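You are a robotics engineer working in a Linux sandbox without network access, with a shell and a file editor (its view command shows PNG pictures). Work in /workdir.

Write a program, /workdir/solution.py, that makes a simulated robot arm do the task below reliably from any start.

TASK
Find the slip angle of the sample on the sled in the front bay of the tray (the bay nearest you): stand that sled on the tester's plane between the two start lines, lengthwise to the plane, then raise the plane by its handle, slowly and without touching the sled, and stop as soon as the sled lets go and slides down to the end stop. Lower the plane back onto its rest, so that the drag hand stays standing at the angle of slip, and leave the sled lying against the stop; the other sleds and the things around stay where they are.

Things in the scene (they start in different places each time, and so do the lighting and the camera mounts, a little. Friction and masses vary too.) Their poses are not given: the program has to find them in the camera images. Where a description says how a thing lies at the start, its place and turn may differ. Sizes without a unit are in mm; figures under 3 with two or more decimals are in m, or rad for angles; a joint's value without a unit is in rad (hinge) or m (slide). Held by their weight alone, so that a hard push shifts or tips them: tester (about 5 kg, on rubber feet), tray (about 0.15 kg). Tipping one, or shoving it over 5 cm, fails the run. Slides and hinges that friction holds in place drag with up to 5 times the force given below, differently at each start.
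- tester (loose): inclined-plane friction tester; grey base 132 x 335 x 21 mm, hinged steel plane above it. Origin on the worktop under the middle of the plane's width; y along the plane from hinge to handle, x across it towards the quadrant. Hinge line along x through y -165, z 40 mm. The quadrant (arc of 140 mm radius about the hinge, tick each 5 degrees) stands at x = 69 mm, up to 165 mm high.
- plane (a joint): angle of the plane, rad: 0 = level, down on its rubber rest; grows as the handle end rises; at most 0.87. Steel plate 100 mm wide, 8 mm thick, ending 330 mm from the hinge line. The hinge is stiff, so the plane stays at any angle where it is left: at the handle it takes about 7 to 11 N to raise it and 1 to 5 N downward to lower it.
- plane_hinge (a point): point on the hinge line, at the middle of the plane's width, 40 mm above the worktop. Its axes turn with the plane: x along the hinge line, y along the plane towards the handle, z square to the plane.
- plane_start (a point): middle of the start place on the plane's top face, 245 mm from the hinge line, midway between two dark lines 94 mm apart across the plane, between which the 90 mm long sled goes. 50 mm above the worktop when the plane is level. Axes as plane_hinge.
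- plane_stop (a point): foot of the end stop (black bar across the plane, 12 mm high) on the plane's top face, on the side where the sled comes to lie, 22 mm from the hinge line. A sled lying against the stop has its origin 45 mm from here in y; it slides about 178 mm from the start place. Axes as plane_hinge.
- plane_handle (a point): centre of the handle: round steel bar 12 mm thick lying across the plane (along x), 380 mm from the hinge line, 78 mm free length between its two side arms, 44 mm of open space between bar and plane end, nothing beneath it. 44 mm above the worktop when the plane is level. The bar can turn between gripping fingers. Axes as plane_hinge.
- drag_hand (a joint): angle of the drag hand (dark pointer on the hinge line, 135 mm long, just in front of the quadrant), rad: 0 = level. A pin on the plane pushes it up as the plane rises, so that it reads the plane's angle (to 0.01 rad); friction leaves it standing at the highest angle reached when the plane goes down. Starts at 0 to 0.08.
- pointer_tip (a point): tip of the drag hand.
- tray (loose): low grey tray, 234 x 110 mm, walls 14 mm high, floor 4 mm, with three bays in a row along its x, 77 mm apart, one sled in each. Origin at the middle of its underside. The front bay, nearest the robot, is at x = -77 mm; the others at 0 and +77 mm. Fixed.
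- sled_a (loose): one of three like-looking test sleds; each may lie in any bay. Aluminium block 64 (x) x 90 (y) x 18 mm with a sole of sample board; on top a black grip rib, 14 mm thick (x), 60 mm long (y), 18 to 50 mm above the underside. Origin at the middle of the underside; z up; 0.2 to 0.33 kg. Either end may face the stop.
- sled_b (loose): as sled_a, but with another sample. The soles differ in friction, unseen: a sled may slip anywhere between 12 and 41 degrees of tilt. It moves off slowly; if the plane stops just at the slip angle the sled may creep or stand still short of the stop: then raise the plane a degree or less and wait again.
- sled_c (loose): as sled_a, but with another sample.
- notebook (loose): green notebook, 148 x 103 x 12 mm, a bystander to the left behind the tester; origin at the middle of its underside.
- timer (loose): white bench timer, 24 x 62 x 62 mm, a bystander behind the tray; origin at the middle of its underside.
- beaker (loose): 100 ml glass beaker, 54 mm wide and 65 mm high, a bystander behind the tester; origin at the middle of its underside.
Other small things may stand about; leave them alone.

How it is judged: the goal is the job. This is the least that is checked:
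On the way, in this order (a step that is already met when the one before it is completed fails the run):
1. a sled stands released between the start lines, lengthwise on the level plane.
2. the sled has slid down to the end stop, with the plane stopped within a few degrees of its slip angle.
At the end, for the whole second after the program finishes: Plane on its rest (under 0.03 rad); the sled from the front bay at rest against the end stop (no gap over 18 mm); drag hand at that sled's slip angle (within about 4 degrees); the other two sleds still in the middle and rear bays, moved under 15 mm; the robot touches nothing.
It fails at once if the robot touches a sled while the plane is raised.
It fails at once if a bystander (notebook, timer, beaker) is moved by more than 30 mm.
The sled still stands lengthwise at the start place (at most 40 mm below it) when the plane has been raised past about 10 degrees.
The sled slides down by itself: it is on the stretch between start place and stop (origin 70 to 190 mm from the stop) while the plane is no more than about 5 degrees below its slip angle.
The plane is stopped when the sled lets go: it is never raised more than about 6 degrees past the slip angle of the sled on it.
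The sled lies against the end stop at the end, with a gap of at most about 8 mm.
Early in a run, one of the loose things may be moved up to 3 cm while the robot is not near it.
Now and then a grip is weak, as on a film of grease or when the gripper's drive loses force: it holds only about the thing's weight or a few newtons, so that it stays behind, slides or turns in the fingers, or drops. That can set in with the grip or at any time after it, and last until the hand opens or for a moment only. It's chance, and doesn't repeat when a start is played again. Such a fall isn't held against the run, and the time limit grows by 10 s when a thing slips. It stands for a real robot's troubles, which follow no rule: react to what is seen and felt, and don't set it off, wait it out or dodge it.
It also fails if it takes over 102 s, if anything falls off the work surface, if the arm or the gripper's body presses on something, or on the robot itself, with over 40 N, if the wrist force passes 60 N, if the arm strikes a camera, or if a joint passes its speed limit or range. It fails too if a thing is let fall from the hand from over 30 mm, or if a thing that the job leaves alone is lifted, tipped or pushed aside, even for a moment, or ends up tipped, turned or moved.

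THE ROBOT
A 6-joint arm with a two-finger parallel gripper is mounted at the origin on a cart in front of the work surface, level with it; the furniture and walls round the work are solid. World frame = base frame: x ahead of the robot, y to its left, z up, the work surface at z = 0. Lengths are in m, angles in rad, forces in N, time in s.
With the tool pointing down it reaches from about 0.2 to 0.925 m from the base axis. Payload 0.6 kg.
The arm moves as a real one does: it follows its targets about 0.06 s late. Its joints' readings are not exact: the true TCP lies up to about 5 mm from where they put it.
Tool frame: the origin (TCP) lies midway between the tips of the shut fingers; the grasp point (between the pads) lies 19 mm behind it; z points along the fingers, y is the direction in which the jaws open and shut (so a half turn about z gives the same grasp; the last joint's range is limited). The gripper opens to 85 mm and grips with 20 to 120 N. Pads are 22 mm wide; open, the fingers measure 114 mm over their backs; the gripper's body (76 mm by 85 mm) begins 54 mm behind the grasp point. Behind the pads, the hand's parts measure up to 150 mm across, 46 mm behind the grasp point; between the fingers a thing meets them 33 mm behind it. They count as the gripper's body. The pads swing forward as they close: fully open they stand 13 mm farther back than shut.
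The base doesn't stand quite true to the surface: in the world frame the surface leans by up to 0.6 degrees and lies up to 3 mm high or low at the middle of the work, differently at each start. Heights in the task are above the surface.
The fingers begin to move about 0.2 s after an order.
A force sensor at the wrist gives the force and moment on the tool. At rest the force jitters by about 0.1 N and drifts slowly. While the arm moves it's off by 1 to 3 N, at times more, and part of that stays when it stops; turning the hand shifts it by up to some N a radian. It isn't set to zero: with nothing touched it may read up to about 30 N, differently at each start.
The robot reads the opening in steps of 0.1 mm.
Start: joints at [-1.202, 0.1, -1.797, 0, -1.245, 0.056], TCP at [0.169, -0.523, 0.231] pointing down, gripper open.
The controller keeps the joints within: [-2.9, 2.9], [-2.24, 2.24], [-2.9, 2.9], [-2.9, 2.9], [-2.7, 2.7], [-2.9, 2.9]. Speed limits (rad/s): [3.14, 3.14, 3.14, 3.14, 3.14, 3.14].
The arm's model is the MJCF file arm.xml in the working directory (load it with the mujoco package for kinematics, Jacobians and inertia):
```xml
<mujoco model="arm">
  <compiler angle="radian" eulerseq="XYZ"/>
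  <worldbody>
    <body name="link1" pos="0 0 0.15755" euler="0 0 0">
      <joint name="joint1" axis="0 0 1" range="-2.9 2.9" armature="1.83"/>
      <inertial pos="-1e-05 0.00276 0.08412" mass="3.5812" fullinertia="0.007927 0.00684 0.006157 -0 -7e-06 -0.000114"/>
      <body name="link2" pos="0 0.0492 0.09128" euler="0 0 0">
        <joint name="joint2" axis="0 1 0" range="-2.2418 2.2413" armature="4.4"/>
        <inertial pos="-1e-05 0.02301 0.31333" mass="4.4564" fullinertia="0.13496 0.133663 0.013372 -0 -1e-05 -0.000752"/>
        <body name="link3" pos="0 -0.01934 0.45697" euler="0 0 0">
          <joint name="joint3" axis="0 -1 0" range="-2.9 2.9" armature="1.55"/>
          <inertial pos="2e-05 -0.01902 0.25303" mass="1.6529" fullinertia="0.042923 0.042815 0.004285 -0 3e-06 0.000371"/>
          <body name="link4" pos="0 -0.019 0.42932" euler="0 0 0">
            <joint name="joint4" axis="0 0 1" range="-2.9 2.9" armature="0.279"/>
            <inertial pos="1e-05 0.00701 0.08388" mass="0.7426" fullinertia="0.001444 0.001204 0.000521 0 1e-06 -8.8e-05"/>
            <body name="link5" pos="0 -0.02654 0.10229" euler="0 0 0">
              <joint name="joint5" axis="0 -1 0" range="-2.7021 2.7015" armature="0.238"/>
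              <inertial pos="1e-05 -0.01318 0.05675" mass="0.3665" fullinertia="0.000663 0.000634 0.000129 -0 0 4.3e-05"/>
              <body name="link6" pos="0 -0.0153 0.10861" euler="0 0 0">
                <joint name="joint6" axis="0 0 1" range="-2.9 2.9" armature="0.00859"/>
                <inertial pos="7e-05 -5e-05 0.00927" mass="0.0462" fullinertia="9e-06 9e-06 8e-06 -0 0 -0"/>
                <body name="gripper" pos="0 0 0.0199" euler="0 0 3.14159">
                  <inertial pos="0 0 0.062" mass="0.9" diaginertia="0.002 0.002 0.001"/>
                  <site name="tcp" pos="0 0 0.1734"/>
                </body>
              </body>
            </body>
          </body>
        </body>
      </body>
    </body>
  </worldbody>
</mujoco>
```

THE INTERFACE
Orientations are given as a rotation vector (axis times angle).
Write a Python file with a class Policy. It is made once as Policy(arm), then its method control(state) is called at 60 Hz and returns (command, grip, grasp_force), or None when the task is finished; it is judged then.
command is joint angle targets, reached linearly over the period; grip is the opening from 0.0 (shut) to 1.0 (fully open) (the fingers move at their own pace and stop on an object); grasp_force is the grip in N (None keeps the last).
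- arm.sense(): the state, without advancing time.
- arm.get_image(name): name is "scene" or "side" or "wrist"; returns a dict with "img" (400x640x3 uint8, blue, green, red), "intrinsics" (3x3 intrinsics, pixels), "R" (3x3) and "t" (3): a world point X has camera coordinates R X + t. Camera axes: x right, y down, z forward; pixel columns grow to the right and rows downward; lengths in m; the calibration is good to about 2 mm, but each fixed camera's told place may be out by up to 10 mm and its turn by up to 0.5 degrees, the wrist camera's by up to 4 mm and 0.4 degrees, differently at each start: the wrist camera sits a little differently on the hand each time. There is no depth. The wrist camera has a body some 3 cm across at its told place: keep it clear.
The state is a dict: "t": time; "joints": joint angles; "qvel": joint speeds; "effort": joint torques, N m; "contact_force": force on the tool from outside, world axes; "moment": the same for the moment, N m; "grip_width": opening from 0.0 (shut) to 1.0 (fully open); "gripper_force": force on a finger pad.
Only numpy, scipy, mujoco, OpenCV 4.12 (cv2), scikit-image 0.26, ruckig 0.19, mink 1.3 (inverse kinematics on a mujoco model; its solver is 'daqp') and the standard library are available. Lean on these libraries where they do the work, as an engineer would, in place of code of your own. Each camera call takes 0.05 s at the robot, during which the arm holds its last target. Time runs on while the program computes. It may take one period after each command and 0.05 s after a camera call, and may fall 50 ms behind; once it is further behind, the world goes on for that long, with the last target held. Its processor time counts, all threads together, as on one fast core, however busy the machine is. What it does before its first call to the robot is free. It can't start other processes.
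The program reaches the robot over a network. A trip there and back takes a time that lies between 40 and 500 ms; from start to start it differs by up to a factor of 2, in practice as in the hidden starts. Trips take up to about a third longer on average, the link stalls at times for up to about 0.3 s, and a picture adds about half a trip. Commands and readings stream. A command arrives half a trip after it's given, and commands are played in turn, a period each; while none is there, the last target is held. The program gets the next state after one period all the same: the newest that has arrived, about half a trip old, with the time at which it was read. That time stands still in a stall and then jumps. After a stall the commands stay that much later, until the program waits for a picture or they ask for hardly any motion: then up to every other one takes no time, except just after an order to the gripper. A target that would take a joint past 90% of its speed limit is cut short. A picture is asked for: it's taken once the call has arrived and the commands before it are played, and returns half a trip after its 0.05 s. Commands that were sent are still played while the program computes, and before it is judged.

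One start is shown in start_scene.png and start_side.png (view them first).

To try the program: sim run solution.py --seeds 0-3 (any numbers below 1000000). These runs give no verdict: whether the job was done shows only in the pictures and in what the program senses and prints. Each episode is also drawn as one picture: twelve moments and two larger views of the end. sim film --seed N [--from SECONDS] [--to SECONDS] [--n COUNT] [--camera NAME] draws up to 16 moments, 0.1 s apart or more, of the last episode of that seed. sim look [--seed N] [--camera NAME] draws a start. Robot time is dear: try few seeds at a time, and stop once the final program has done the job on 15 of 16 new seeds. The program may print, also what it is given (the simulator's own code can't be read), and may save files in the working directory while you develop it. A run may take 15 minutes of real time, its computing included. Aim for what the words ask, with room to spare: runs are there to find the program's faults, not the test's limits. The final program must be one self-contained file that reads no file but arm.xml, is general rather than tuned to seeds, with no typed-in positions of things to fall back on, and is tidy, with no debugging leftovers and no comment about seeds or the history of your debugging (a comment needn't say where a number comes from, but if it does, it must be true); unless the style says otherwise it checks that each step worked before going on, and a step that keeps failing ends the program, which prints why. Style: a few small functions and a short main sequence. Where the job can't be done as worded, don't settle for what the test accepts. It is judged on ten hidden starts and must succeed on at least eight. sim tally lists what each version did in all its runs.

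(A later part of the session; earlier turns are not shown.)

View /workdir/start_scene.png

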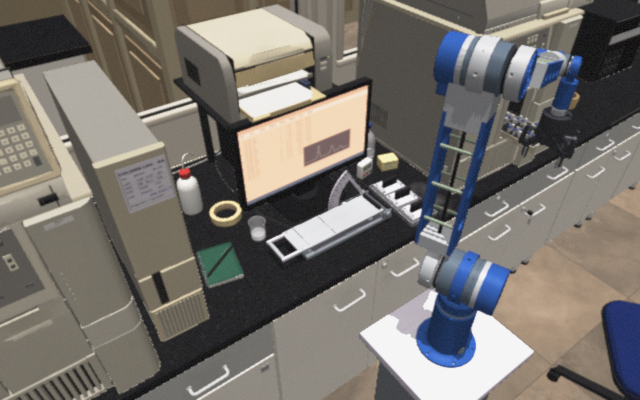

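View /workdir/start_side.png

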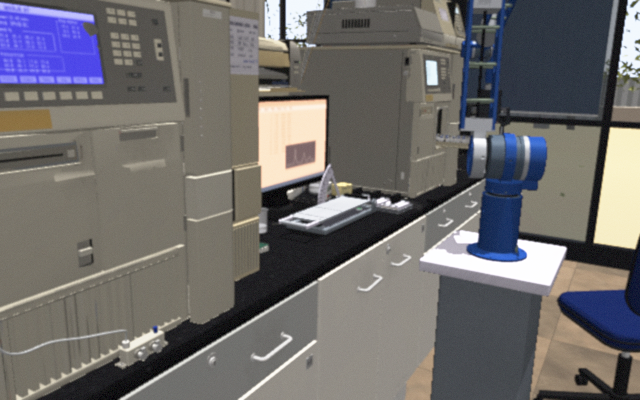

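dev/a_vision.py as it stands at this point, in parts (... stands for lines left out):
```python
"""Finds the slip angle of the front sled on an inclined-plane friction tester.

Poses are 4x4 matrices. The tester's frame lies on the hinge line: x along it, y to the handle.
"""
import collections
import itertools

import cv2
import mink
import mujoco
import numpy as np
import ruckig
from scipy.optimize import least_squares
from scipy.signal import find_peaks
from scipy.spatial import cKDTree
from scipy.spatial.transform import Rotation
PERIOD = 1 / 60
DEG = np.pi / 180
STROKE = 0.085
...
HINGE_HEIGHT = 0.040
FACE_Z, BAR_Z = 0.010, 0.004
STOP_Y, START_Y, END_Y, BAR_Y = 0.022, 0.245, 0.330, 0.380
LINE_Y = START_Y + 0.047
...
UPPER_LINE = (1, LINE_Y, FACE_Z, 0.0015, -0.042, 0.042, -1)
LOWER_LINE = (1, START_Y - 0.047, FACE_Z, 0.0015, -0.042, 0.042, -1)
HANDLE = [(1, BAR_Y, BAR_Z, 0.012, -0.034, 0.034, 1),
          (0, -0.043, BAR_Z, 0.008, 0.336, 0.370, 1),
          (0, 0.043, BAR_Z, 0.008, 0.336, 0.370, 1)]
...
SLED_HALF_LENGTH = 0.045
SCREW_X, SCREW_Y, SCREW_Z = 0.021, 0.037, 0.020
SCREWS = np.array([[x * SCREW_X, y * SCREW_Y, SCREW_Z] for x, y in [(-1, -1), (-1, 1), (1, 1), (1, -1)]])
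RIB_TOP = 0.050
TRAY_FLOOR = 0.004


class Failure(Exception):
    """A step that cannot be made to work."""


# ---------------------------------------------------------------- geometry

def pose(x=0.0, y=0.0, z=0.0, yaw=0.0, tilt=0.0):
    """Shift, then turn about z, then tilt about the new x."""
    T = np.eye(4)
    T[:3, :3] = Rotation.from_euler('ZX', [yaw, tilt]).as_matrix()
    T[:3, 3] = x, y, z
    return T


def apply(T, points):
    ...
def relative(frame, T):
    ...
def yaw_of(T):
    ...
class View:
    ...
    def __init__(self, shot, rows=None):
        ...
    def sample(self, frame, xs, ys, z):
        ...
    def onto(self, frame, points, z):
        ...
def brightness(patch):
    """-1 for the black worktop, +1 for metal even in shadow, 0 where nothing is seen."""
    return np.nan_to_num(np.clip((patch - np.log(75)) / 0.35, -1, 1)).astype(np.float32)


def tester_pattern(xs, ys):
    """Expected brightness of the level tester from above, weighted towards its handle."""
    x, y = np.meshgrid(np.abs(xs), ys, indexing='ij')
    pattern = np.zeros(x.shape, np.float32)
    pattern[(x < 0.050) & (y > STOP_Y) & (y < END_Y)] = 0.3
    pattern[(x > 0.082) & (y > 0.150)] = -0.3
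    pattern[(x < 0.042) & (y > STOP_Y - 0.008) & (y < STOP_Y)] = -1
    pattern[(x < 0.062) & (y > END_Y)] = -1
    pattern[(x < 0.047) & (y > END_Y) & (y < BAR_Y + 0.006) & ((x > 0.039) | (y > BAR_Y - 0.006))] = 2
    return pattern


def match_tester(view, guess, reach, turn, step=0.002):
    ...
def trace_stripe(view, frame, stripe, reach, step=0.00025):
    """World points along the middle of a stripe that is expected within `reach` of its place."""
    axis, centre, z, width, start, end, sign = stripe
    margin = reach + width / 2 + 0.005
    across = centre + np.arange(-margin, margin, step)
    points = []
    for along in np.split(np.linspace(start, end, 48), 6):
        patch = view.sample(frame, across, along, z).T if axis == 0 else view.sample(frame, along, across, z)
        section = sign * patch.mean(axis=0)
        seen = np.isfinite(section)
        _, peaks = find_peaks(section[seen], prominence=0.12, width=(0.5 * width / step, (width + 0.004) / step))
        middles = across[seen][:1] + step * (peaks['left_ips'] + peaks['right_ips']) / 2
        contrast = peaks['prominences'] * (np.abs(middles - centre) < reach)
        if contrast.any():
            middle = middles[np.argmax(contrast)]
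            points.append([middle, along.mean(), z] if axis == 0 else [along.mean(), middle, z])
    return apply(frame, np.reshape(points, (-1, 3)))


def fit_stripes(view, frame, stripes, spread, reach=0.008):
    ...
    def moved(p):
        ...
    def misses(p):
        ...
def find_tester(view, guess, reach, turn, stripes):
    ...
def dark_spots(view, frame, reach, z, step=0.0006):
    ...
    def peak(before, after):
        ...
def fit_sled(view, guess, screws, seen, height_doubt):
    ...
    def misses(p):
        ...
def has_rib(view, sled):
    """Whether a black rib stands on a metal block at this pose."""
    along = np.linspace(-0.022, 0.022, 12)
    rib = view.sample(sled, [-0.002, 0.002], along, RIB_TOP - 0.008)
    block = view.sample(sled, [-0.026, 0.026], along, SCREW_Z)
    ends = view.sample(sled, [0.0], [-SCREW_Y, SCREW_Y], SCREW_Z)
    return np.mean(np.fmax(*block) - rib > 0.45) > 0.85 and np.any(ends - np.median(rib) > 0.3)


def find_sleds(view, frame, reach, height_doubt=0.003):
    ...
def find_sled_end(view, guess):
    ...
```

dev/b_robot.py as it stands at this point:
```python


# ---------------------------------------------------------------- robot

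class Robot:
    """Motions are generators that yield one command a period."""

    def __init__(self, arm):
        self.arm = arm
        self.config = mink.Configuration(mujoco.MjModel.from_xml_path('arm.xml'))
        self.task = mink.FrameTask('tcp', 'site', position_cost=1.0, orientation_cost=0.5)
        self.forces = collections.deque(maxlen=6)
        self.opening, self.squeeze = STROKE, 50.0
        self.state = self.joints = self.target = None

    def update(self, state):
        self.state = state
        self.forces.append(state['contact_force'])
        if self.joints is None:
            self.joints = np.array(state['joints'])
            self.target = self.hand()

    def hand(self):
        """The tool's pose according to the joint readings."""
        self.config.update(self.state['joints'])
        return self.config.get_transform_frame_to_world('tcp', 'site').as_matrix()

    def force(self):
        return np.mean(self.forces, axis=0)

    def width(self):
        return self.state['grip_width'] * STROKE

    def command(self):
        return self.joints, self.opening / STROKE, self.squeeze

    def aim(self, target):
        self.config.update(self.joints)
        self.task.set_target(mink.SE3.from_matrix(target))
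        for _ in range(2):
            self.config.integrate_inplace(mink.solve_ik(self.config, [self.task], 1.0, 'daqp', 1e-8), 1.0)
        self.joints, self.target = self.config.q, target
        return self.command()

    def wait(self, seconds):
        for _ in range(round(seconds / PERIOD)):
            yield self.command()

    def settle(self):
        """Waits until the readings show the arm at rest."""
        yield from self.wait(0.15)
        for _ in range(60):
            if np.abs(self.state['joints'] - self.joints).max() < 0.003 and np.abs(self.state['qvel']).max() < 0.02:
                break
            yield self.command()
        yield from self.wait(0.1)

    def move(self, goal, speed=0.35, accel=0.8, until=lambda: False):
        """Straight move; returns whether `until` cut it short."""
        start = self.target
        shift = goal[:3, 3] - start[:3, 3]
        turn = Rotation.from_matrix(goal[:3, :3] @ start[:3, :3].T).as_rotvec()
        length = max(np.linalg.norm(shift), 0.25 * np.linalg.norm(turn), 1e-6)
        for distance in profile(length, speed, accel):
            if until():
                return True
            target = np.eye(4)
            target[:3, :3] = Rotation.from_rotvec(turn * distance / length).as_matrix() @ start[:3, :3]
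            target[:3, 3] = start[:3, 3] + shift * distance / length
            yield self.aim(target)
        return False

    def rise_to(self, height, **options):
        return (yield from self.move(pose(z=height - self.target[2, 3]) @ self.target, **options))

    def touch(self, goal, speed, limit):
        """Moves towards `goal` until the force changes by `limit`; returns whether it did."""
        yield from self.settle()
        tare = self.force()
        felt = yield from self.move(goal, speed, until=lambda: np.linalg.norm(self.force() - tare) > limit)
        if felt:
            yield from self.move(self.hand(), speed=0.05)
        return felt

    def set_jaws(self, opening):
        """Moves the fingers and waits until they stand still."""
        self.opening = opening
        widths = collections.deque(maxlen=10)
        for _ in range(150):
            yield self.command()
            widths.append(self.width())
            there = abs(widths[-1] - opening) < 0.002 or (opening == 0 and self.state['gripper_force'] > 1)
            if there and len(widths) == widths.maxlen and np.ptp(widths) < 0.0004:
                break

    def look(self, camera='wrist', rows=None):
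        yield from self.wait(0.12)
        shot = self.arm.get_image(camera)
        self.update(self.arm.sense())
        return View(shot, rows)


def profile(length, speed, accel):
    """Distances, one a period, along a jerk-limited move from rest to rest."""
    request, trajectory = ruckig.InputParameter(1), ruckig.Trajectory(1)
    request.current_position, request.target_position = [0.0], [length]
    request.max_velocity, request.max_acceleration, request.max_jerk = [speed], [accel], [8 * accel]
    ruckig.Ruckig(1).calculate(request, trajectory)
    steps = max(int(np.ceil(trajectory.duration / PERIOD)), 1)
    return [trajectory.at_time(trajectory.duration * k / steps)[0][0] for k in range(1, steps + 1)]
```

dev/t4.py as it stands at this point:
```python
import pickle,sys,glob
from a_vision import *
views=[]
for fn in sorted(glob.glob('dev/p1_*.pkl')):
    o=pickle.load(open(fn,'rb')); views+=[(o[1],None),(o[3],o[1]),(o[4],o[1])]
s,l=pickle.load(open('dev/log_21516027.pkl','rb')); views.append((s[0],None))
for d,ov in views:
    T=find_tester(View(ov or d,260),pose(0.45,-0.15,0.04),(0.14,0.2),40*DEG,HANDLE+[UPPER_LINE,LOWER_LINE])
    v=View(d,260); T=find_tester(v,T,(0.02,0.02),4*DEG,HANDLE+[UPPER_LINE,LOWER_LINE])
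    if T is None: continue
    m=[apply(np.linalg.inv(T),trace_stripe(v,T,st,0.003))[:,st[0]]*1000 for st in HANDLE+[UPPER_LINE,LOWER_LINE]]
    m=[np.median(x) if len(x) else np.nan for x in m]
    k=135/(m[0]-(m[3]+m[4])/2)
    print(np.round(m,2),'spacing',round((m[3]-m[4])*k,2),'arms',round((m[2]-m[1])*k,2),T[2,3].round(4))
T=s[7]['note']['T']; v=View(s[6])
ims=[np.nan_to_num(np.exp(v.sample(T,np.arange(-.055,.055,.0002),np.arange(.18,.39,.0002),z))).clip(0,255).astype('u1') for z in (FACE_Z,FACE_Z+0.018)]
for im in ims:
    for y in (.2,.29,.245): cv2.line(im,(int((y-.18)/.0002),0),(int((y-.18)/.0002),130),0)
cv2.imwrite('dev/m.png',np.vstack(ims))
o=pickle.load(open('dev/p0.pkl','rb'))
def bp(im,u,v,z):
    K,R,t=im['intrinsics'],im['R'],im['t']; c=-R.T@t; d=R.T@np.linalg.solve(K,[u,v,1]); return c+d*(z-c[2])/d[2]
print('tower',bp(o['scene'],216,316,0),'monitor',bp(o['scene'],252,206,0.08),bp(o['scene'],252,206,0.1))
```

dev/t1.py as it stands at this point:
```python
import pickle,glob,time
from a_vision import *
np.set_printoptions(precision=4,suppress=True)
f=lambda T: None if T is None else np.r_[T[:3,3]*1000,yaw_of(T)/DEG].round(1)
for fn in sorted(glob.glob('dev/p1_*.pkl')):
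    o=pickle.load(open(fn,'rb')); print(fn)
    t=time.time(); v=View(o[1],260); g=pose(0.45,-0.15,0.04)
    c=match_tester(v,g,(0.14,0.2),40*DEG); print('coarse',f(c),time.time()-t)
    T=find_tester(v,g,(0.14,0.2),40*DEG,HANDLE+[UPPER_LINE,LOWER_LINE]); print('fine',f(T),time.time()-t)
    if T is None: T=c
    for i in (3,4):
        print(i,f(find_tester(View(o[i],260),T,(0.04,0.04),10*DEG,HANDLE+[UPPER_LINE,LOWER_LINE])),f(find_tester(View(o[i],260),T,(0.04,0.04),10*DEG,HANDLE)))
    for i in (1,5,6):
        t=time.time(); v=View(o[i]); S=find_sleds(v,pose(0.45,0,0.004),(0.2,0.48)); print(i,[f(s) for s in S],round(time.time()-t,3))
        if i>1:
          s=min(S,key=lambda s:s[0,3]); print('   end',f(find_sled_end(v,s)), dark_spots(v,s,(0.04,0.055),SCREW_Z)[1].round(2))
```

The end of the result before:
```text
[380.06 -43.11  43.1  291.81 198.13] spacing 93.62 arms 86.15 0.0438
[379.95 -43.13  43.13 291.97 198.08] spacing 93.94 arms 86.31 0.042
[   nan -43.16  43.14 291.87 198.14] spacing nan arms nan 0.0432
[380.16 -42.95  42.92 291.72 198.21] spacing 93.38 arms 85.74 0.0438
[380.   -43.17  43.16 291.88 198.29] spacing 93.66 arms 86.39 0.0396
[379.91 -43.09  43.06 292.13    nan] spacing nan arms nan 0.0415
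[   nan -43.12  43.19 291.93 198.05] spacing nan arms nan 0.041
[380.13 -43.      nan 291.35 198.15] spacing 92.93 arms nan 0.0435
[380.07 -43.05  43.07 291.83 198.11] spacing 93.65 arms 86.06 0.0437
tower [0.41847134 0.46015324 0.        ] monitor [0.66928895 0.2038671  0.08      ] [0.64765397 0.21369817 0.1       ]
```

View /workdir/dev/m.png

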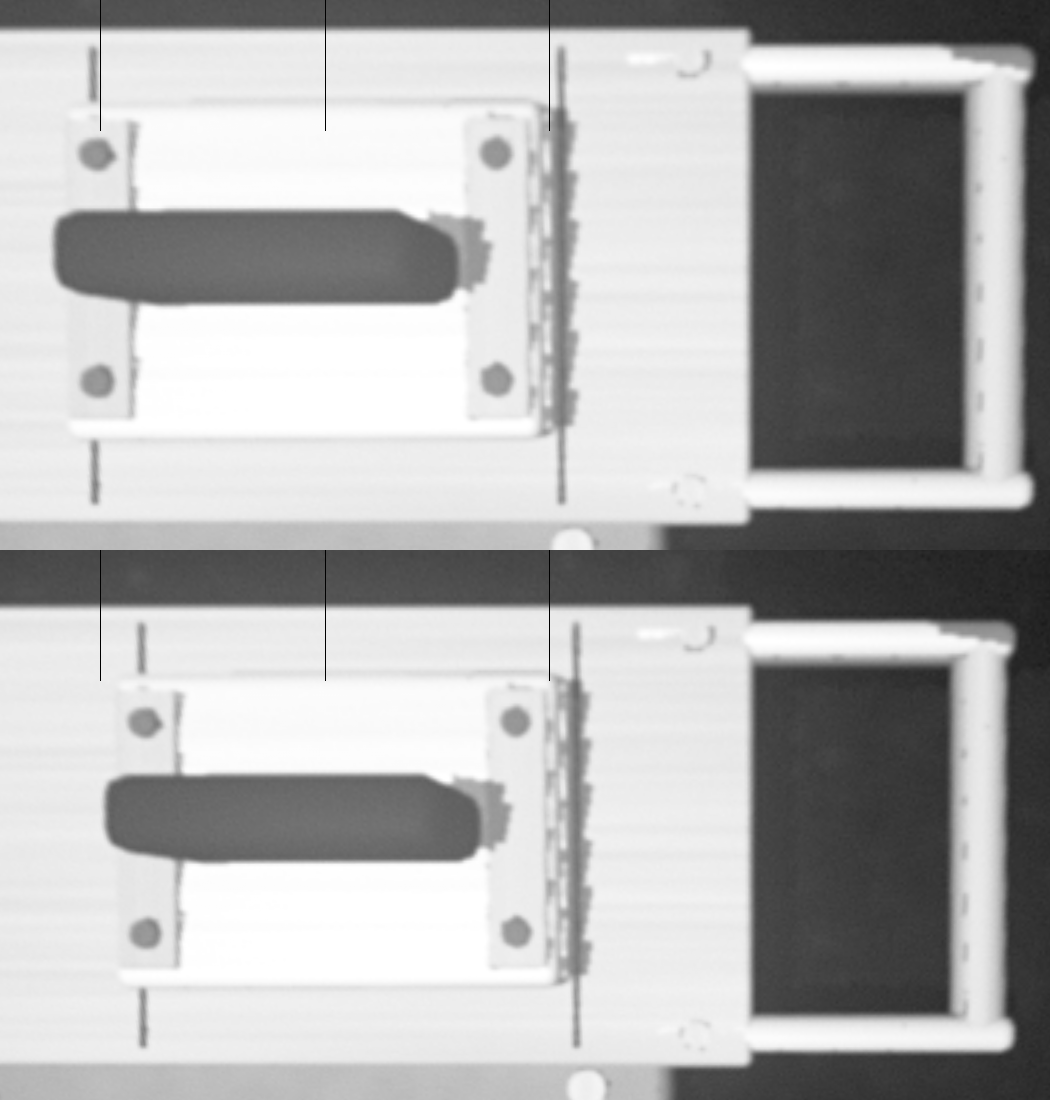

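```bash
cd /workdir; cat > solution.py <<'E'
"""Finds the slip angle of the front sled on an inclined-plane friction tester.

Everything is found with the wrist camera. Poses are 4x4 matrices in the world frame; the tester's
frame lies on its hinge line, with x along the hinge and y towards the handle.
"""
import collections
import itertools
from typing import NamedTuple

import cv2
import mink
import mujoco
import numpy as np
import ruckig
from scipy.optimize import least_squares
from scipy.signal import find_peaks
from scipy.spatial import cKDTree
from scipy.spatial.transform import Rotation

PERIOD = 1 / 60
DEG = np.pi / 180

# Tester, in the plane's frame.
HINGE_HEIGHT = 0.040
FACE_Z, BAR_Z = 0.010, 0.004
STOP_Y, START_Y, END_Y, BAR_Y = 0.022, 0.245, 0.330, 0.380
UPPER_Y, LOWER_Y = START_Y + 0.047, START_Y - 0.047
WATCH_FROM, STEEPEST = 10 * DEG, 45 * DEG

# A stripe: axis across it, centre, height, width, extent along it, +1 if bright or -1 if dark.
Stripe = collections.namedtuple('Stripe', 'axis centre z width start end sign')
UPPER_LINE, LOWER_LINE = (Stripe(1, y, FACE_Z, 0.0012, -0.042, 0.042, -1) for y in (UPPER_Y, LOWER_Y))
LINE_ENDS = [line._replace(start=side * 0.037, end=side * 0.044)
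             for line in (UPPER_LINE, LOWER_LINE) for side in (1, -1)]
HANDLE = [Stripe(1, BAR_Y, BAR_Z, 0.012, -0.034, 0.034, 1),
          Stripe(0, -0.043, BAR_Z, 0.008, 0.336, 0.370, 1),
          Stripe(0, 0.043, BAR_Z, 0.008, 0.336, 0.370, 1)]

# Sled, in its own frame. Four dark screws stand in the corners of its top face.
SLED_HALF_LENGTH, RIB_TOP = 0.045, 0.050
SCREW_X, SCREW_Y, SCREW_Z = 0.021, 0.037, 0.0195
SCREWS = np.array([[-1, -1, 1], [-1, 1, 1], [1, 1, 1], [1, -1, 1]]) * [SCREW_X, SCREW_Y, SCREW_Z]
TRAY_FLOOR, BAY_PITCH = 0.004, 0.077

# Hand.
STROKE, AJAR, EMPTY, SQUEEZE = 0.085, 0.038, 0.006, 60.0
CAMERA_AHEAD = 0.077                # the wrist camera's offset along the tool's x
FINGER_ROW, SLED_ROW = 260, 145     # picture rows from which the fingers or a held sled hide the scene
CARRY_HEIGHT, CLEAR_HEIGHT = 0.115, 0.19


class Failure(Exception):
    """A step that cannot be made to work."""


# ---------------------------------------------------------------- geometry

def pose(x=0.0, y=0.0, z=0.0, yaw=0.0, tilt=0.0):
    """Shift, then turn about z, then tilt about the new x."""
    T = np.eye(4)
    T[:3, :3] = Rotation.from_euler('ZX', [yaw, tilt]).as_matrix()
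    T[:3, 3] = x, y, z
    return T


def apply(T, points):
    return np.asarray(points) @ T[:3, :3].T + T[:3, 3]


def relative(frame, T):
    return np.linalg.inv(frame) @ T


def yaw_of(T):
    return np.arctan2(T[1, 0], T[0, 0])


def apart(a, b):
    return np.linalg.norm((a - b)[:2, 3])


class Tester(NamedTuple):
    base: np.ndarray
    angle: float = 0.0

    @property
    def plane(self):
        return self.base @ pose(tilt=self.angle)

    def place(self, y, x=0.0, above=0.0):
        """Pose of a sled standing lengthwise on the plane."""
        return self.plane @ pose(x, y, FACE_Z + above)


DOWN = pose(tilt=np.pi)
RIB_GRIP = pose(z=0.026, yaw=np.pi / 2) @ DOWN      # the tool in the frame of the sled it holds
WORK_AREA = pose(x=0.47)
LOOKOUT = pose(0.37, -0.05, 0.43, yaw=-np.pi / 2, tilt=17 * DEG) @ pose(yaw=np.pi / 2) @ DOWN
SIDESTEPS = [pose(), pose(-0.02, 0.025), pose(0.02, 0.04)]     # other viewpoints, with other shadows


# ---------------------------------------------------------------- vision

class View:
    """A calibrated picture as log brightness, so that contrasts are alike in light and shadow."""

    def __init__(self, shot, offset, rows=None):
        grey = cv2.cvtColor(shot['img'][:rows], cv2.COLOR_BGR2GRAY)
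        self.image = np.log(grey.astype(np.float32) + 5)
        R, t = shot['R'], shot['t'] + [offset, 0, 0]
        self.projection = shot['intrinsics'] @ np.column_stack([R, t])
        self.eye = -R.T @ t

    def sample(self, frame, xs, ys, z):
        """The picture on a grid at height z of `frame`, indexed [x, y]; NaN where it is not seen."""
        u, v, w = (np.add.outer(row[0] * np.asarray(xs), row[1] * np.asarray(ys)) + row[2] * z + row[3]
                   for row in self.projection @ frame)
        return cv2.remap(self.image, (u / w).astype(np.float32), (v / w).astype(np.float32),
                         cv2.INTER_LINEAR, borderValue=np.nan)

    def onto(self, frame, points, z):
        """Where the sight lines through world points meet height z of `frame`, in that frame."""
        inverse = np.linalg.inv(frame)
        eye, points = apply(inverse, self.eye), apply(inverse, points)
        return eye + (points - eye) * ((z - eye[2]) / (points[:, 2:] - eye[2]))


def camera_offset(view, hand):
    """The camera's sideways error, from the axis about which the open fingers mirror each other."""
    dark = np.minimum(view.image[FINGER_ROW:FINGER_ROW + 75], np.float32(np.log(70)))
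    first, last = 115, 240
    match = cv2.matchTemplate(dark[:, 380:560], dark[:, last:first:-1].copy(), cv2.TM_CCOEFF_NORMED)[0]
    axis = (last + 380 + np.argmax(match)) / 2
    u, _, depth = view.projection @ hand @ [0.011, 0, -0.028, 1]
    focal = np.linalg.norm(np.cross(view.projection[0, :3], view.projection[2, :3]))
    offset = (axis * depth - u) / focal
    return offset if match.max() > 0.6 and abs(offset) < 0.007 else 0.0


def brightness(patch):
    """-1 for the black worktop, +1 for metal even in shadow, 0 where nothing is seen."""
    return np.nan_to_num(np.clip((patch - np.log(75)) / 0.35, -1, 1)).astype(np.float32)


def tester_pattern(xs, ys):
    """Expected brightness of the level tester from above, weighted towards its handle."""
    x, y = np.meshgrid(np.abs(xs), ys, indexing='ij')
    pattern = np.zeros(x.shape, np.float32)
    pattern[(x < 0.050) & (y > STOP_Y) & (y < END_Y)] = 0.3
    pattern[(x > 0.082) & (y > 0.150)] = -0.3
    pattern[(x < 0.042) & (y > STOP_Y - 0.008) & (y < STOP_Y)] = -1
    pattern[(x < 0.062) & (y > END_Y)] = -1
    pattern[(x < 0.047) & (y > END_Y) & (y < BAR_Y + 0.006) & ((x > 0.039) | (y > BAR_Y - 0.006))] = 2
    return pattern


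def match_tester(view, guess, reach, turn, step=0.002):
    """Best match of the level tester within `reach` (x, y) and `turn` of the base pose `guess`."""
    xs, ys = np.arange(-0.100, 0.101, step), np.arange(0.0, 0.401, step)
    pattern = tester_pattern(xs, ys)
    dx, dy = (step * np.arange(-round(r / step), round(r / step) + 1) for r in reach)
    wide_x = xs[0] + dx[0] + step * np.arange(len(xs) + len(dx) - 1)
    wide_y = ys[0] + dy[0] + step * np.arange(len(ys) + len(dy) - 1)
    matches = []
    for yaw in np.arange(-turn, turn + 1e-6, 2 * DEG):
        frame = guess @ pose(y=START_Y, yaw=yaw) @ pose(y=-START_Y)
        patch = brightness(view.sample(frame, wide_x, wide_y, BAR_Z))
        _, score, _, (j, i) = cv2.minMaxLoc(cv2.matchTemplate(patch, pattern, cv2.TM_CCORR))
        matches.append((score, frame @ pose(dx[i], dy[j])))
    return Tester(max(matches, key=lambda match: match[0])[1])


def trace_stripe(view, frame, stripe, reach, step=0.00025):
    """Up to six world points along the middle of a stripe that lies within `reach` of its place."""
    axis, centre, z, width, start, end, sign = stripe
    margin = reach + width / 2 + 0.005
    across = centre + np.arange(-margin, margin, step)
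    points = []
    for along in np.split(np.linspace(start, end, 48), 6):
        patch = view.sample(frame, across, along, z).T if axis == 0 else view.sample(frame, along, across, z)
        section = sign * patch.mean(axis=0)
        seen = np.isfinite(section)
        _, peaks = find_peaks(section[seen], prominence=0.12, width=(width / 2 / step, (width + 0.004) / step))
        middles = across[seen][:1] + step * (peaks['left_ips'] + peaks['right_ips']) / 2
        contrast = peaks['prominences'] * (np.abs(middles - centre) < reach)
        if contrast.any():
            middle = middles[np.argmax(contrast)]
            points.append([middle, along.mean(), z] if axis == 0 else [along.mean(), middle, z])
    return apply(frame, np.reshape(points, (-1, 3)))


def fit_tester(view, tester, stripes, reach=0.008, x=0.0, y=0.0, z=0.0, yaw=0.0, angle=0.0):
    """Fits the tester to its stripes, given the doubt in each coordinate; None if it does not fit."""
    def moved(p):
        shift = pose(p[0] * x, p[1] * y + UPPER_Y, p[2] * z, p[3] * yaw) @ pose(y=-UPPER_Y)
        return Tester(tester.base @ shift, tester.angle + p[4] * angle)

    def misses(p):
        plane = moved(p).plane
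        return np.concatenate([view.onto(plane, points, stripe.z)[:, stripe.axis] - stripe.centre
                               for stripe, points in zip(stripes, traces)])

    p, needed = np.zeros(5), 3 * len(stripes)
    for limit in (reach, 0.002):
        traces = [trace_stripe(view, moved(p).plane, stripe, limit) for stripe in stripes]
        if sum(map(len, traces)) < needed:
            return None
        p = least_squares(lambda p: np.r_[misses(p) / 0.0004, p], p, loss='soft_l1', ftol=1e-3, max_nfev=30).x
    return moved(p) if np.sum(np.abs(misses(p)) < 0.0012) >= needed else None


def find_level_tester(view, guess, reach, turn, stripes):
    return fit_tester(view, match_tester(view, guess, reach, turn), stripes, x=0.01, y=0.01, z=0.003, yaw=0.03)


def dark_spots(view, frame, reach, step=0.0006):
    """Screw-sized dark spots on metal within `reach` (x, y): their places in `frame`, and strengths."""
    xs, ys = (np.arange(-r, r, step) for r in reach)
    patch = view.sample(frame, xs, ys, SCREW_Z)
    sigma = 0.0018 / step
    smooth = cv2.GaussianBlur(np.nan_to_num(patch), (0, 0), sigma)
    xx, yy, xy = (cv2.Sobel(smooth, -1, *order) * sigma ** 2 / 4 for order in [(2, 0), (0, 2), (1, 1)])
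    strength = (xx + yy) / 2 - np.hypot((xx - yy) / 2, xy)      # the lesser curvature: nil along edges
    on_metal = (cv2.blur(brightness(patch), (21, 21)) > 0) & np.isfinite(cv2.GaussianBlur(patch, (11, 11), 0))
    i, j = np.nonzero((strength == cv2.dilate(strength, np.ones((9, 9)))) & (strength > 0.035) & on_metal)
    order = np.argsort(-strength[i, j])[:150]
    i, j = i[order], j[order]

    def peak(before, after):
        return step * (before - after) / (2 * (before + after - 2 * strength[i, j]) - 1e-9)

    padded = np.pad(strength, 1)
    x = xs[i] + peak(padded[i, j + 1], padded[i + 2, j + 1])
    y = ys[j] + peak(padded[i + 1, j], padded[i + 1, j + 2])
    return np.column_stack([x, y, np.full(len(x), SCREW_Z)]), strength[i, j]


def fit_sled(view, guess, screws, seen, height_doubt):
    """The sled pose that puts `screws` on the sight lines through `seen`, and the worst miss."""
    def misses(p):
        return (view.onto(guess @ pose(*p), seen, SCREW_Z) - screws)[:, :2].ravel()

    p = least_squares(lambda p: np.r_[misses(p), p[2] * 0.0004 / height_doubt], np.zeros(4), method='lm').x
    return guess @ pose(*p), np.abs(misses(p)).max()


def has_rib(view, sled):
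    """Whether a black rib stands on a metal block at this pose."""
    along = np.linspace(-0.022, 0.022, 12)
    rib = view.sample(sled, [-0.002, 0.002], along, RIB_TOP - 0.008)
    sides = view.sample(sled, [-0.026, 0.026], along, SCREW_Z)
    ends = view.sample(sled, [0.0], [-SCREW_Y, SCREW_Y], SCREW_Z)
    return np.mean(np.fmax(*sides) - rib > 0.4) > 0.85 and np.any(ends - np.median(rib) > 0.25)


def find_sleds(view, frame, reach, height_doubt=0.003):
    """Sleds standing about on the xy plane of `frame`, clearest first, each turned within 90 degrees of it."""
    spots, strength = dark_spots(view, frame, reach)
    tree = cKDTree(spots)
    slack = 0.003 + 0.4 * height_doubt
    candidates = {}
    for a, b in itertools.permutations(spots, 2):
        side = b - a
        if abs(np.hypot(side[0], side[1]) - 2 * SCREW_Y) > slack:
            continue
        across = np.array([side[1], -side[0], 0]) * SCREW_X / SCREW_Y
        distance, index = tree.query([a, b, b + across, a + across])
        found = distance < 0.003
        if found.sum() >= 3:
            guess = pose(*(a + (side + across) / 2)[:2], yaw=np.arctan2(across[1], across[0]))
            candidates[frozenset(index[found])] = (frame @ guess, found, index[found])
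    sleds = []
    for guess, found, index in sorted(candidates.values(), key=lambda c: -np.minimum(strength[c[2]], 0.1).sum()):
        if all(apart(guess, sled) > 0.055 for sled in sleds) and has_rib(view, guess):
            sled, miss = fit_sled(view, guess, SCREWS[found], apply(frame, spots[index]), height_doubt)
            if miss < 0.002:
                sleds.append(sled if relative(frame, sled)[0, 0] > 0 else sled @ pose(yaw=np.pi))
    return sleds


def find_row(sleds):
    """The three sleds that lie side by side a bay apart, nearest to the robot first; or None."""
    for row in itertools.combinations(sorted(sleds, key=lambda sled: np.linalg.norm(sled[:2, 3])), 3):
        steps = [relative(a, b) for a, b in itertools.pairwise(row)]
        if all(np.allclose(np.abs(step[:2, 3]), [BAY_PITCH, 0], atol=0.02) and step[0, 0] > 0.95 for step in steps):
            return row
    return None


def sled_shift(view, guess, reach):
    """How far (x, y) a sled is from `guess`, judged by its +y end alone; None if that is not within `reach`.

    A screw counts if the other screw is beside it or the rib's end is just behind it.
    """
    spots, strength = dark_spots(view, guess @ pose(y=SCREW_Y), (0.036, reach + 0.004))
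    shifts = spots[:, :2] - np.sign(spots[:, :1]) * [SCREW_X, 0]
    candidates = []
    for spot, shift in zip(spots, shifts):
        if abs(shift[0]) > 0.006 or abs(shift[1]) > reach:
            continue
        screws = np.all(np.abs(shifts - shift) < [0.004, 0.003], axis=1)
        paired = np.any(spots[screws, 0] * spot[0] < 0)
        metal, rib = view.sample(guess, shift[:1], shift[1] + [SCREW_Y - 0.003, SCREW_Y - 0.011], SCREW_Z)[0]
        cues = int(paired) + int(metal - rib > 0.35)
        if cues:
            candidates.append((cues, strength[screws].sum(), *shifts[screws].mean(axis=0)))
    return np.array(max(candidates)[2:]) if candidates else None


# ---------------------------------------------------------------- robot

def profile(length, speed, accel):
    """Fractions of the way, one a period, of a jerk-limited move from rest to rest."""
    length = max(length, 1e-6)
    request, trajectory = ruckig.InputParameter(1), ruckig.Trajectory(1)
    request.current_position, request.target_position = [0.0], [length]
    request.max_velocity, request.max_acceleration, request.max_jerk = [speed], [accel], [10 * accel]
    ruckig.Ruckig(1).calculate(request, trajectory)
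    times = np.linspace(0, trajectory.duration, int(trajectory.duration / PERIOD) + 2)[1:]
    return [trajectory.at_time(t)[0][0] / length for t in times]


class Robot:
    """Arm, gripper and wrist camera. Whatever takes time is a generator of commands, one a period."""

    def __init__(self, arm):
        self.arm = arm
        self.config = mink.Configuration(mujoco.MjModel.from_xml_path('arm.xml'))
        self.task = mink.FrameTask('tcp', 'site', position_cost=1.0, orientation_cost=0.5)
        self.forces = collections.deque(maxlen=5)
        self.opening, self.camera_offset = STROKE, 0.0
        self.state = self.joints = self.target = None

    def update(self, state):
        self.state = state
        self.forces.append(state['contact_force'])
        if self.joints is None:
            self.joints, self.target = np.array(state['joints']), self.hand()

    def hand(self):
        """The tool's pose according to the joint readings."""
        self.config.update(self.state['joints'])
        return self.config.get_transform_frame_to_world('tcp', 'site').as_matrix()

    def force(self):
        return np.mean(self.forces, axis=0)

    def empty(self):
        return self.state['grip_width'] * STROKE < EMPTY

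    def command(self):
        return self.joints, self.opening / STROKE, SQUEEZE

    def aim(self, target):
        self.config.update(self.joints)
        self.task.set_target(mink.SE3.from_matrix(target))
        for _ in range(2):
            self.config.integrate_inplace(mink.solve_ik(self.config, [self.task], 1.0, 'daqp', 1e-8), 1.0)
        self.joints, self.target = self.config.q, target
        return self.command()

    def wait(self, seconds):
        for _ in range(round(seconds / PERIOD)):
            yield self.command()

    def settle(self):
        """Waits until the readings show the arm at rest."""
        yield from self.wait(0.15)
        for _ in range(60):
            if np.abs(self.state['joints'] - self.joints).max() < 0.003 and np.abs(self.state['qvel']).max() < 0.02:
                break
            yield self.command()
        yield from self.wait(0.1)

    def move(self, goal, speed=0.35, accel=0.8, until=lambda: False):
        """Straight move; returns whether `until` cut it short."""
        start = self.target
        shift = goal[:3, 3] - start[:3, 3]
        turn = Rotation.from_matrix(goal[:3, :3] @ start[:3, :3].T).as_rotvec()
        for part in profile(max(np.linalg.norm(shift), 0.25 * np.linalg.norm(turn)), speed, accel):
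            if until():
                return True
            target = pose(*start[:3, 3] + part * shift)
            target[:3, :3] = Rotation.from_rotvec(part * turn).as_matrix() @ start[:3, :3]
            yield self.aim(target)
        return False

    def rise_to(self, height, **options):
        return (yield from self.move(pose(z=max(height - self.target[2, 3], 0)) @ self.target, **options))

    def touch(self, goal, speed, limit):
        """Moves towards `goal`, but only to where the force changes by `limit`; returns whether it did."""
        yield from self.settle()
        tare = self.force()
        felt = yield from self.move(goal, speed, until=lambda: np.linalg.norm(self.force() - tare) > limit)
        if felt:
            yield from self.move(self.hand(), speed=0.05)
        return felt

    def set_jaws(self, opening):
        """Moves the fingers and waits until they stand still."""
        self.opening = opening
        widths = collections.deque(maxlen=10)
        for _ in range(120):
            yield self.command()
            widths.append(self.state['grip_width'] * STROKE)
            there = abs(widths[-1] - opening) < 0.003 or (opening == 0 and widths[-1] < 0.02)
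            if there and len(widths) == widths.maxlen and np.ptp(widths) < 0.0004:
                break

    def look(self, rows=None):
        yield from self.wait(0.12)
        shot = self.arm.get_image('wrist')
        self.update(self.arm.sense())
        return View(shot, self.camera_offset, rows)

    def search(self, viewpoint, find, what):
        """The first thing that `find` makes of a picture taken from `viewpoint` or near it."""
        for sidestep in SIDESTEPS:
            yield from self.move(sidestep @ viewpoint)
            found = find((yield from self.look()))
            if found is not None:
                return found
        raise Failure(f'cannot see {what}')


# ---------------------------------------------------------------- looking round

def survey(robot):
    """The tester and the row of sleds, seen from high above the work area."""
    def find(view):
        tester = find_level_tester(view, WORK_AREA @ pose(y=-0.15, z=HINGE_HEIGHT), (0.14, 0.2), 40 * DEG,
                                   HANDLE + [UPPER_LINE, LOWER_LINE])
        row = find_row(find_sleds(view, WORK_AREA @ pose(z=TRAY_FLOOR), (0.18, 0.48)))
        return (tester, row) if tester and row else None

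    yield from robot.move(LOOKOUT, speed=0.45, accel=1.0)
    robot.camera_offset = camera_offset((yield from robot.look()), robot.hand())
    return (yield from robot.search(LOOKOUT, find, 'the tester and the three sleds'))


def within_wrist_range(sled):
    """The sled's pose, turned end for end if the last joint could not otherwise line up with it."""
    return sled @ pose(yaw=np.pi) if yaw_of(sled) - np.arctan2(sled[1, 3], sled[0, 3]) > 1.2 else sled


def locate_sled(robot, guess, others):
    """Pose of the sled near `guess`, at whatever height, from straight above it."""
    def find(view):
        for z in sorted([0.0, 0.025, 0.05], key=lambda z: abs(z - guess[2, 3])):
            sleds = [sled for sled in find_sleds(view, pose(*guess[:2, 3], z), (0.15, 0.15), height_doubt=0.01)
                     if all(apart(sled, other) > 0.04 for other in others)]
            if sleds:
                return within_wrist_range(sleds[0])
        return None

    robot.opening = AJAR
    for _ in range(3):
        yield from robot.rise_to(CLEAR_HEIGHT)
        sled = yield from robot.search(pose(z=0.16) @ guess @ RIB_GRIP, find, 'the sled')
        if apart(sled, guess) < 0.035 and abs(yaw_of(relative(guess, sled))) < 15 * DEG:
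            return sled
        guess = sled
    raise Failure('the sled is not where it was just seen')


def overhead(tester, y, height):
    """Upright hand whose camera is over the tester's middle line, y from the hinge."""
    return tester.base @ pose(-CAMERA_AHEAD, y, height - tester.base[2, 3]) @ DOWN


def locate_handle(robot, tester, moved):
    """The tester and a picture of its start place. If the plane has `moved`, its angle is sought as well."""
    def find(view):
        doubts = dict(x=0.003, y=0.003, angle=0.05) if moved else dict(x=0.01, y=0.01, z=0.003, yaw=0.02)
        for error in [0, -1, 1, -2, 2, -3, 3, -4, 4, 5, 6] if moved else [0]:
            found = fit_tester(view, tester._replace(angle=tester.angle + error * DEG), HANDLE + LINE_ENDS[:2], **doubts)
            if found:
                return found, view
        return None

    _, y, z = apply(pose(tilt=tester.angle), [0, 0.31, 0])
    viewpoint = overhead(tester, y, HINGE_HEIGHT + 0.11 + z * BAR_Y / 0.31)
    yield from robot.rise_to(viewpoint[2, 3])
    return (yield from robot.search(viewpoint, find, 'the handle'))


def measure_gap(robot, tester):
    """The gap between the sled and the end stop."""
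    def find(view):
        seen = fit_tester(view, tester, [LOWER_LINE], y=0.005) or tester
        sleds = find_sleds(view, seen.place(0.16), (0.06, 0.15), height_doubt=0.001)
        return relative(seen.plane, sleds[0])[1, 3] - SLED_HALF_LENGTH - STOP_Y if sleds else None

    sine = np.sin(tester.angle)
    viewpoint = overhead(tester, 0.11 - 0.15 * sine, max(CLEAR_HEIGHT + 0.02, HINGE_HEIGHT + BAR_Y * sine + 0.06))
    yield from robot.rise_to(min(viewpoint[2, 3], robot.target[2, 3] + 0.04))
    return (yield from robot.search(viewpoint, find, 'the sled on the plane'))


# ---------------------------------------------------------------- standing the sled on the plane

def in_hand(robot):
    """Where the sled is if it sits in the fingers as meant."""
    return robot.hand() @ np.linalg.inv(RIB_GRIP)


def sits_well(robot, view):
    shift = None if robot.empty() else sled_shift(view, in_hand(robot), reach=0.015)
    return shift is not None and abs(shift[1]) < 0.005


def set_down(robot, ground):
    """Lowers whatever is left in the fingers until it stands, and lets go."""
    if not robot.empty():
        goal = pose(z=ground - 0.008 - in_hand(robot)[2, 3]) @ robot.target
        yield from robot.touch(goal, speed=0.01, limit=4)
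    yield from robot.set_jaws(AJAR)


def pick(robot, sled):
    """Lifts the sled by its rib; returns whether it came along. If not, it is let go again."""
    yield from robot.move(pose(z=0.035) @ sled @ RIB_GRIP)
    if (yield from robot.touch(sled @ RIB_GRIP, speed=0.035, limit=6)):
        yield from robot.move(pose(z=0.005) @ robot.target)
    yield from robot.set_jaws(0)
    for height in (robot.target[2, 3] + 0.016, CARRY_HEIGHT):
        yield from robot.rise_to(height, speed=0.2, accel=0.5, until=robot.empty)
        if not sits_well(robot, (yield from robot.look())):
            yield from set_down(robot, ground=sled[2, 3])
            return False
    return True


def carry(robot, tester):
    """Brings the sled over the plane's upper end, low and clear of the quadrant; returns whether it is still held."""
    above = CARRY_HEIGHT - RIB_GRIP[2, 3] - HINGE_HEIGHT - FACE_Z
    stations = [tester.place(0.07, x=-0.022, above=above), tester.place(0.28, x=-0.01, above=above)]
    if relative(tester.base, robot.target)[1, 3] > 0.07:
        stations = stations[1:]
    for station in stations:
        if (yield from robot.move(station @ RIB_GRIP, speed=0.25, accel=0.6, until=robot.empty)):
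            yield from robot.set_jaws(AJAR)
            return False
    return True


def place(robot, tester):
    """Touches down just short of the start place, lines up with the upper line there, and lets go."""
    tester = find_level_tester((yield from robot.look(rows=SLED_ROW)), tester.base, (0.04, 0.04), 10 * DEG, HANDLE)
    if tester is None:
        raise Failure('cannot see the handle over the sled')
    short = START_Y - 0.006
    yield from robot.move(tester.place(short, above=0.025) @ RIB_GRIP, speed=0.2, accel=0.5)
    if not sits_well(robot, (yield from robot.look())):
        yield from set_down(robot, ground=tester.place(short)[2, 3])
        return tester
    yield from robot.move(tester.place(short, above=0.006) @ RIB_GRIP, speed=0.1, accel=0.4)
    if (yield from robot.touch(tester.place(short, above=-0.012) @ RIB_GRIP, speed=0.006, limit=3)):
        landed = Tester(pose(z=robot.target[2, 3] - RIB_GRIP[2, 3] - tester.place(short)[2, 3]) @ tester.base)
        yield from robot.move(pose(z=0.0015) @ robot.target)
        view = yield from robot.look()
        lined = fit_tester(view, landed, [UPPER_LINE], reach=0.005, y=0.005, yaw=0.02)
        shift = sled_shift(view, in_hand(robot), reach=0.015)
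        if lined and shift is not None:
            for above in (0.0015, 0.0003):
                yield from robot.move(lined.place(START_Y - shift[1], above=above) @ RIB_GRIP, speed=0.03, accel=0.3)
    yield from robot.set_jaws(AJAR)
    return tester


def between_lines(view, tester):
    """Whether a sled stands lengthwise between the start lines."""
    tester = fit_tester(view, tester, LINE_ENDS, reach=0.002, y=0.002) or tester
    for sled in find_sleds(view, tester.place(START_Y), (0.05, 0.07), height_doubt=0.0005):
        error = relative(tester.place(START_Y), sled)
        print(f'sled {error[1, 3] * 1000:+.1f} mm along, {error[0, 3] * 1000:+.1f} mm across, '
              f'{yaw_of(error) / DEG:+.1f} deg from the start place')
        return abs(error[1, 3]) < 0.002 and abs(error[0, 3]) < 0.006 and abs(yaw_of(error)) < 2 * DEG
    return False


def stand_sled(robot, tester, sled, others):
    """Stands the sled between the start lines, fetching it anew from wherever it may slip to."""
    for _ in range(4):
        sled = yield from locate_sled(robot, sled, others)
        if not (yield from pick(robot, sled)):
            print('the sled slipped on lifting')
        elif not (yield from carry(robot, tester)):
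            print('the sled dropped on the way')
            sled = pose(*robot.hand()[:2, 3], yaw=yaw_of(tester.base))
        else:
            tester = yield from place(robot, tester)
            tester, view = yield from locate_handle(robot, tester, moved=False)
            if between_lines(view, tester):
                return tester
            print('the sled is not between the lines')
            sled = tester.place(START_Y)
    raise Failure('cannot stand the sled between the start lines')


# ---------------------------------------------------------------- working the handle

class Handle:
    """Moves the plane. `angle` is the hand's along the arc; `tester` is the plane as last seen."""

    def __init__(self, robot, tester):
        self.robot, self.tester = robot, tester
        self.angle, self.slips = tester.angle, 0
        self.give, self.tare = np.zeros(2), np.zeros(3)

    def grip_pose(self, angle):
        """The hand leans back from the plane, so that the camera sees the sled's upper end."""
        lean = min(4 * DEG + angle, 18 * DEG)
        bar = self.tester.base @ pose(tilt=angle) @ pose(self.give[0], BAR_Y + self.give[1], BAR_Z)
        return bar @ pose(tilt=-lean) @ DOWN @ pose(z=0.017)

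    def load(self):
        """Force on the hand, in the plane's axes."""
        return (self.robot.force() - self.tare) @ self.tester._replace(angle=self.angle).plane[:3, :3]

    def take(self, look=True):
        for _ in range(3):
            if look:
                self.tester, _ = yield from locate_handle(self.robot, self.tester, moved=True)
            self.angle, self.give, look = self.tester.angle, np.zeros(2), True
            grip = self.grip_pose(self.angle)
            yield from self.robot.move(grip @ pose(z=-0.035))
            if not (yield from self.robot.touch(grip, speed=0.035, limit=6)):
                yield from self.robot.settle()
                self.tare = self.robot.force()
                yield from self.robot.set_jaws(0)
                if not self.robot.empty():
                    return
            yield from self.release()
        raise Failure('cannot grip the handle')

    def release(self):
        yield from self.robot.set_jaws(AJAR)
        yield from self.robot.move(self.robot.target @ pose(z=-0.06))

    def swing(self, angle, speed, accel, until=lambda: False):
        """Follows the arc, giving way to forces across it; returns whether `until` cut it short."""
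        start = self.angle
        for part in profile(abs(angle - start) * BAR_Y, speed, accel):
            load = self.load()
            if np.linalg.norm(load) > 48:
                raise Failure('the plane is jammed')
            if until() or self.robot.empty():
                return until()
            self.give += PERIOD * 1e-4 * (load - np.clip(load, -2.5, 2.5))[:2]
            self.angle = start + part * (angle - start)
            yield self.robot.aim(self.grip_pose(self.angle))
        return False

    def check(self):
        """A picture from the grip, once it shows that the plane has come along. A slipped grip is renewed."""
        while True:
            view = yield from self.robot.look()
            seen = fit_tester(view, self.tester._replace(angle=self.angle), [UPPER_LINE, LINE_ENDS[0]], angle=0.05)
            if seen and abs(seen.angle - self.angle) < DEG and not self.robot.empty():
                self.tester = seen
                return view
            yield from self.regrip()

    def regrip(self):
        print(f'the handle slipped at {self.angle / DEG:.1f} deg')
        self.slips += 1
        if self.slips > 4:
            raise Failure('the handle keeps slipping')
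        yield from self.release()
        yield from self.take()

    def raise_by(self, step):
        if self.angle + step > STEEPEST:
            raise Failure('the sled has not slipped at the steepest angle')
        yield from self.swing(self.angle + step, speed=0.03, accel=0.15)


def raise_until_slip(handle):
    """Raises the plane a degree at a time, and holds it whenever the sled moves, until the sled is out of sight."""
    def sled_place(last):
        view = yield from handle.check()
        shift = sled_shift(view, handle.tester.place(last - 0.008), reach=0.014)
        return None if shift is None else last - 0.008 + shift[1]

    while handle.angle < WATCH_FROM - 0.1 * DEG:
        yield from handle.raise_by(min(2.5 * DEG, WATCH_FROM - handle.angle))
        yield from handle.check()
    last = START_Y
    while (now := (yield from sled_place(last))) is not None:
        moving = last - now > 0.0025
        if moving:
            yield from handle.robot.wait(1.0)
            if (now := (yield from sled_place(now))) is None:
                return
        last = now
        yield from handle.raise_by(0.5 * DEG if moving else DEG)


def slide_sled(robot, handle):
    """Makes the sled slide to the stop, and returns the plane's angle. The hand lets go to look."""
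    yield from handle.take(look=False)
    for _ in range(4):
        yield from raise_until_slip(handle)
        yield from robot.wait(1.0)
        yield from handle.release()
        gap = yield from measure_gap(robot, handle.tester)
        print(f'sled {gap * 1000:.1f} mm from the stop at {handle.tester.angle / DEG:.1f} deg')
        if gap < 0.004:
            return handle.tester.angle
        yield from handle.take()
        yield from handle.raise_by(0.7 * DEG)
    raise Failure('the sled does not reach the stop')


def lower_plane(handle):
    """Lowers the plane until it is both felt and seen to be on its rest."""
    near = 1.2 * DEG
    yield from handle.take()
    while True:
        while handle.angle > near + 0.1 * DEG:
            yield from handle.swing(max(handle.angle - 5 * DEG, near), speed=0.08, accel=0.3)
            yield from handle.check()
        yield from handle.robot.settle()
        drag = max(handle.load()[2], 4)
        felt = yield from handle.swing(-near, speed=0.005, accel=0.1, until=lambda: handle.load()[2] > drag + 5)
        yield from handle.check()
        if felt and handle.tester.angle < DEG:
            break
        yield from handle.regrip()
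    yield from handle.release()


# ---------------------------------------------------------------- the job

def job(robot):
    tester, (front, *others) = yield from survey(robot)
    tester = yield from stand_sled(robot, tester, front, others)
    handle = Handle(robot, tester)
    angle = yield from slide_sled(robot, handle)
    yield from lower_plane(handle)
    gap = yield from measure_gap(robot, tester)
    if gap > 0.004:
        raise Failure(f'the sled lies {gap * 1000:.0f} mm from the stop')
    print(f'done: slip angle {angle / DEG:.1f} deg, plane on its rest, gap at the stop {gap * 1000:.1f} mm')


class Policy:
    def __init__(self, arm):
        self.robot = Robot(arm)
        self.commands = job(self.robot)

    def control(self, state):
        self.robot.update(state)
        try:
            return next(self.commands, None)
        except Failure as reason:
            print(f'stopped: {reason}')
            return None
E
cat > dev/t5.py <<'E'
import pickle,sys,glob,time
sys.path.insert(0,'.')
from solution import *
r=Robot(None)
def hand(q): r.state=dict(joints=q); return r.hand()
s,l=pickle.load(open('dev/log_21516027.pkl','rb'))
print('offset',camera_offset(View(s[0],0),hand(s[0]['q'])))
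for fn in sorted(glob.glob('dev/p1_*.pkl')):
    o=pickle.load(open(fn,'rb')); print([round(camera_offset(View(o[i],0),hand(o[i]['q']))*1000,2) for i in (1,3)])
off=camera_offset(View(s[0],0),hand(s[0]['q']))
for i in (2,3,4,5): print(sled_shift(View(s[i],off),hand(s[i]['q'])@np.linalg.inv(RIB_GRIP),0.015))
for d in s:
    if d['name']=='wrist' and d['note']:
        t=time.time(); T,a=d['note']['T'],d['note']['a']; v=View(d,0)
        k=fit_tester(v,Tester(T,a),[UPPER_LINE,LINE_ENDS[0]],angle=0.05)
        print(round(a/DEG),k and round(k.angle/DEG,2),k and sled_shift(v,k.place(START_Y-0.008),0.014),round(time.time()-t,3))
E
python dev/t5.py
```

```text
offset -0.001834752629550289
[np.float64(-1.11), np.float64(-1.23)]
[np.float64(1.64), np.float64(1.64)]
[np.float64(1.8), np.float64(1.89)]
[0.00017037 0.0002285 ]
[ 4.44180477e-04 -3.51096502e-05]
[ 0.00049071 -0.00020095]
[-1.73032458e-06 -2.65891523e-04]
0 -0.35 None 0.017
4 3.45 None 0.015
8 7.42 None 0.015
10 9.38 None 0.016
12 11.38 [0.0007799  0.00988092] 0.016
14 13.35 [0.00128123 0.00972585] 0.014
16 15.34 [0.00140627 0.00956026] 0.014
18 17.31 [0.00139145 0.00980083] 0.011
20 19.27 [0.00152565 0.00852244] 0.013
22 21.26 None 0.012
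24 23.25 None 0.012
26 25.25 None 0.014
28 27.21 None 0.014
30 29.21 None 0.013
32 31.18 None 0.014
34 33.17 None 0.014
36 35.15 None 0.014
38 37.14 None 0.015
40 None None 0.002
42 None None 0.002
30 29.84 None 0.013
20 19.58 None 0.014
10 9.28 None 0.011
2 1.04 None 0.014
0 -0.43 None 0.015
```

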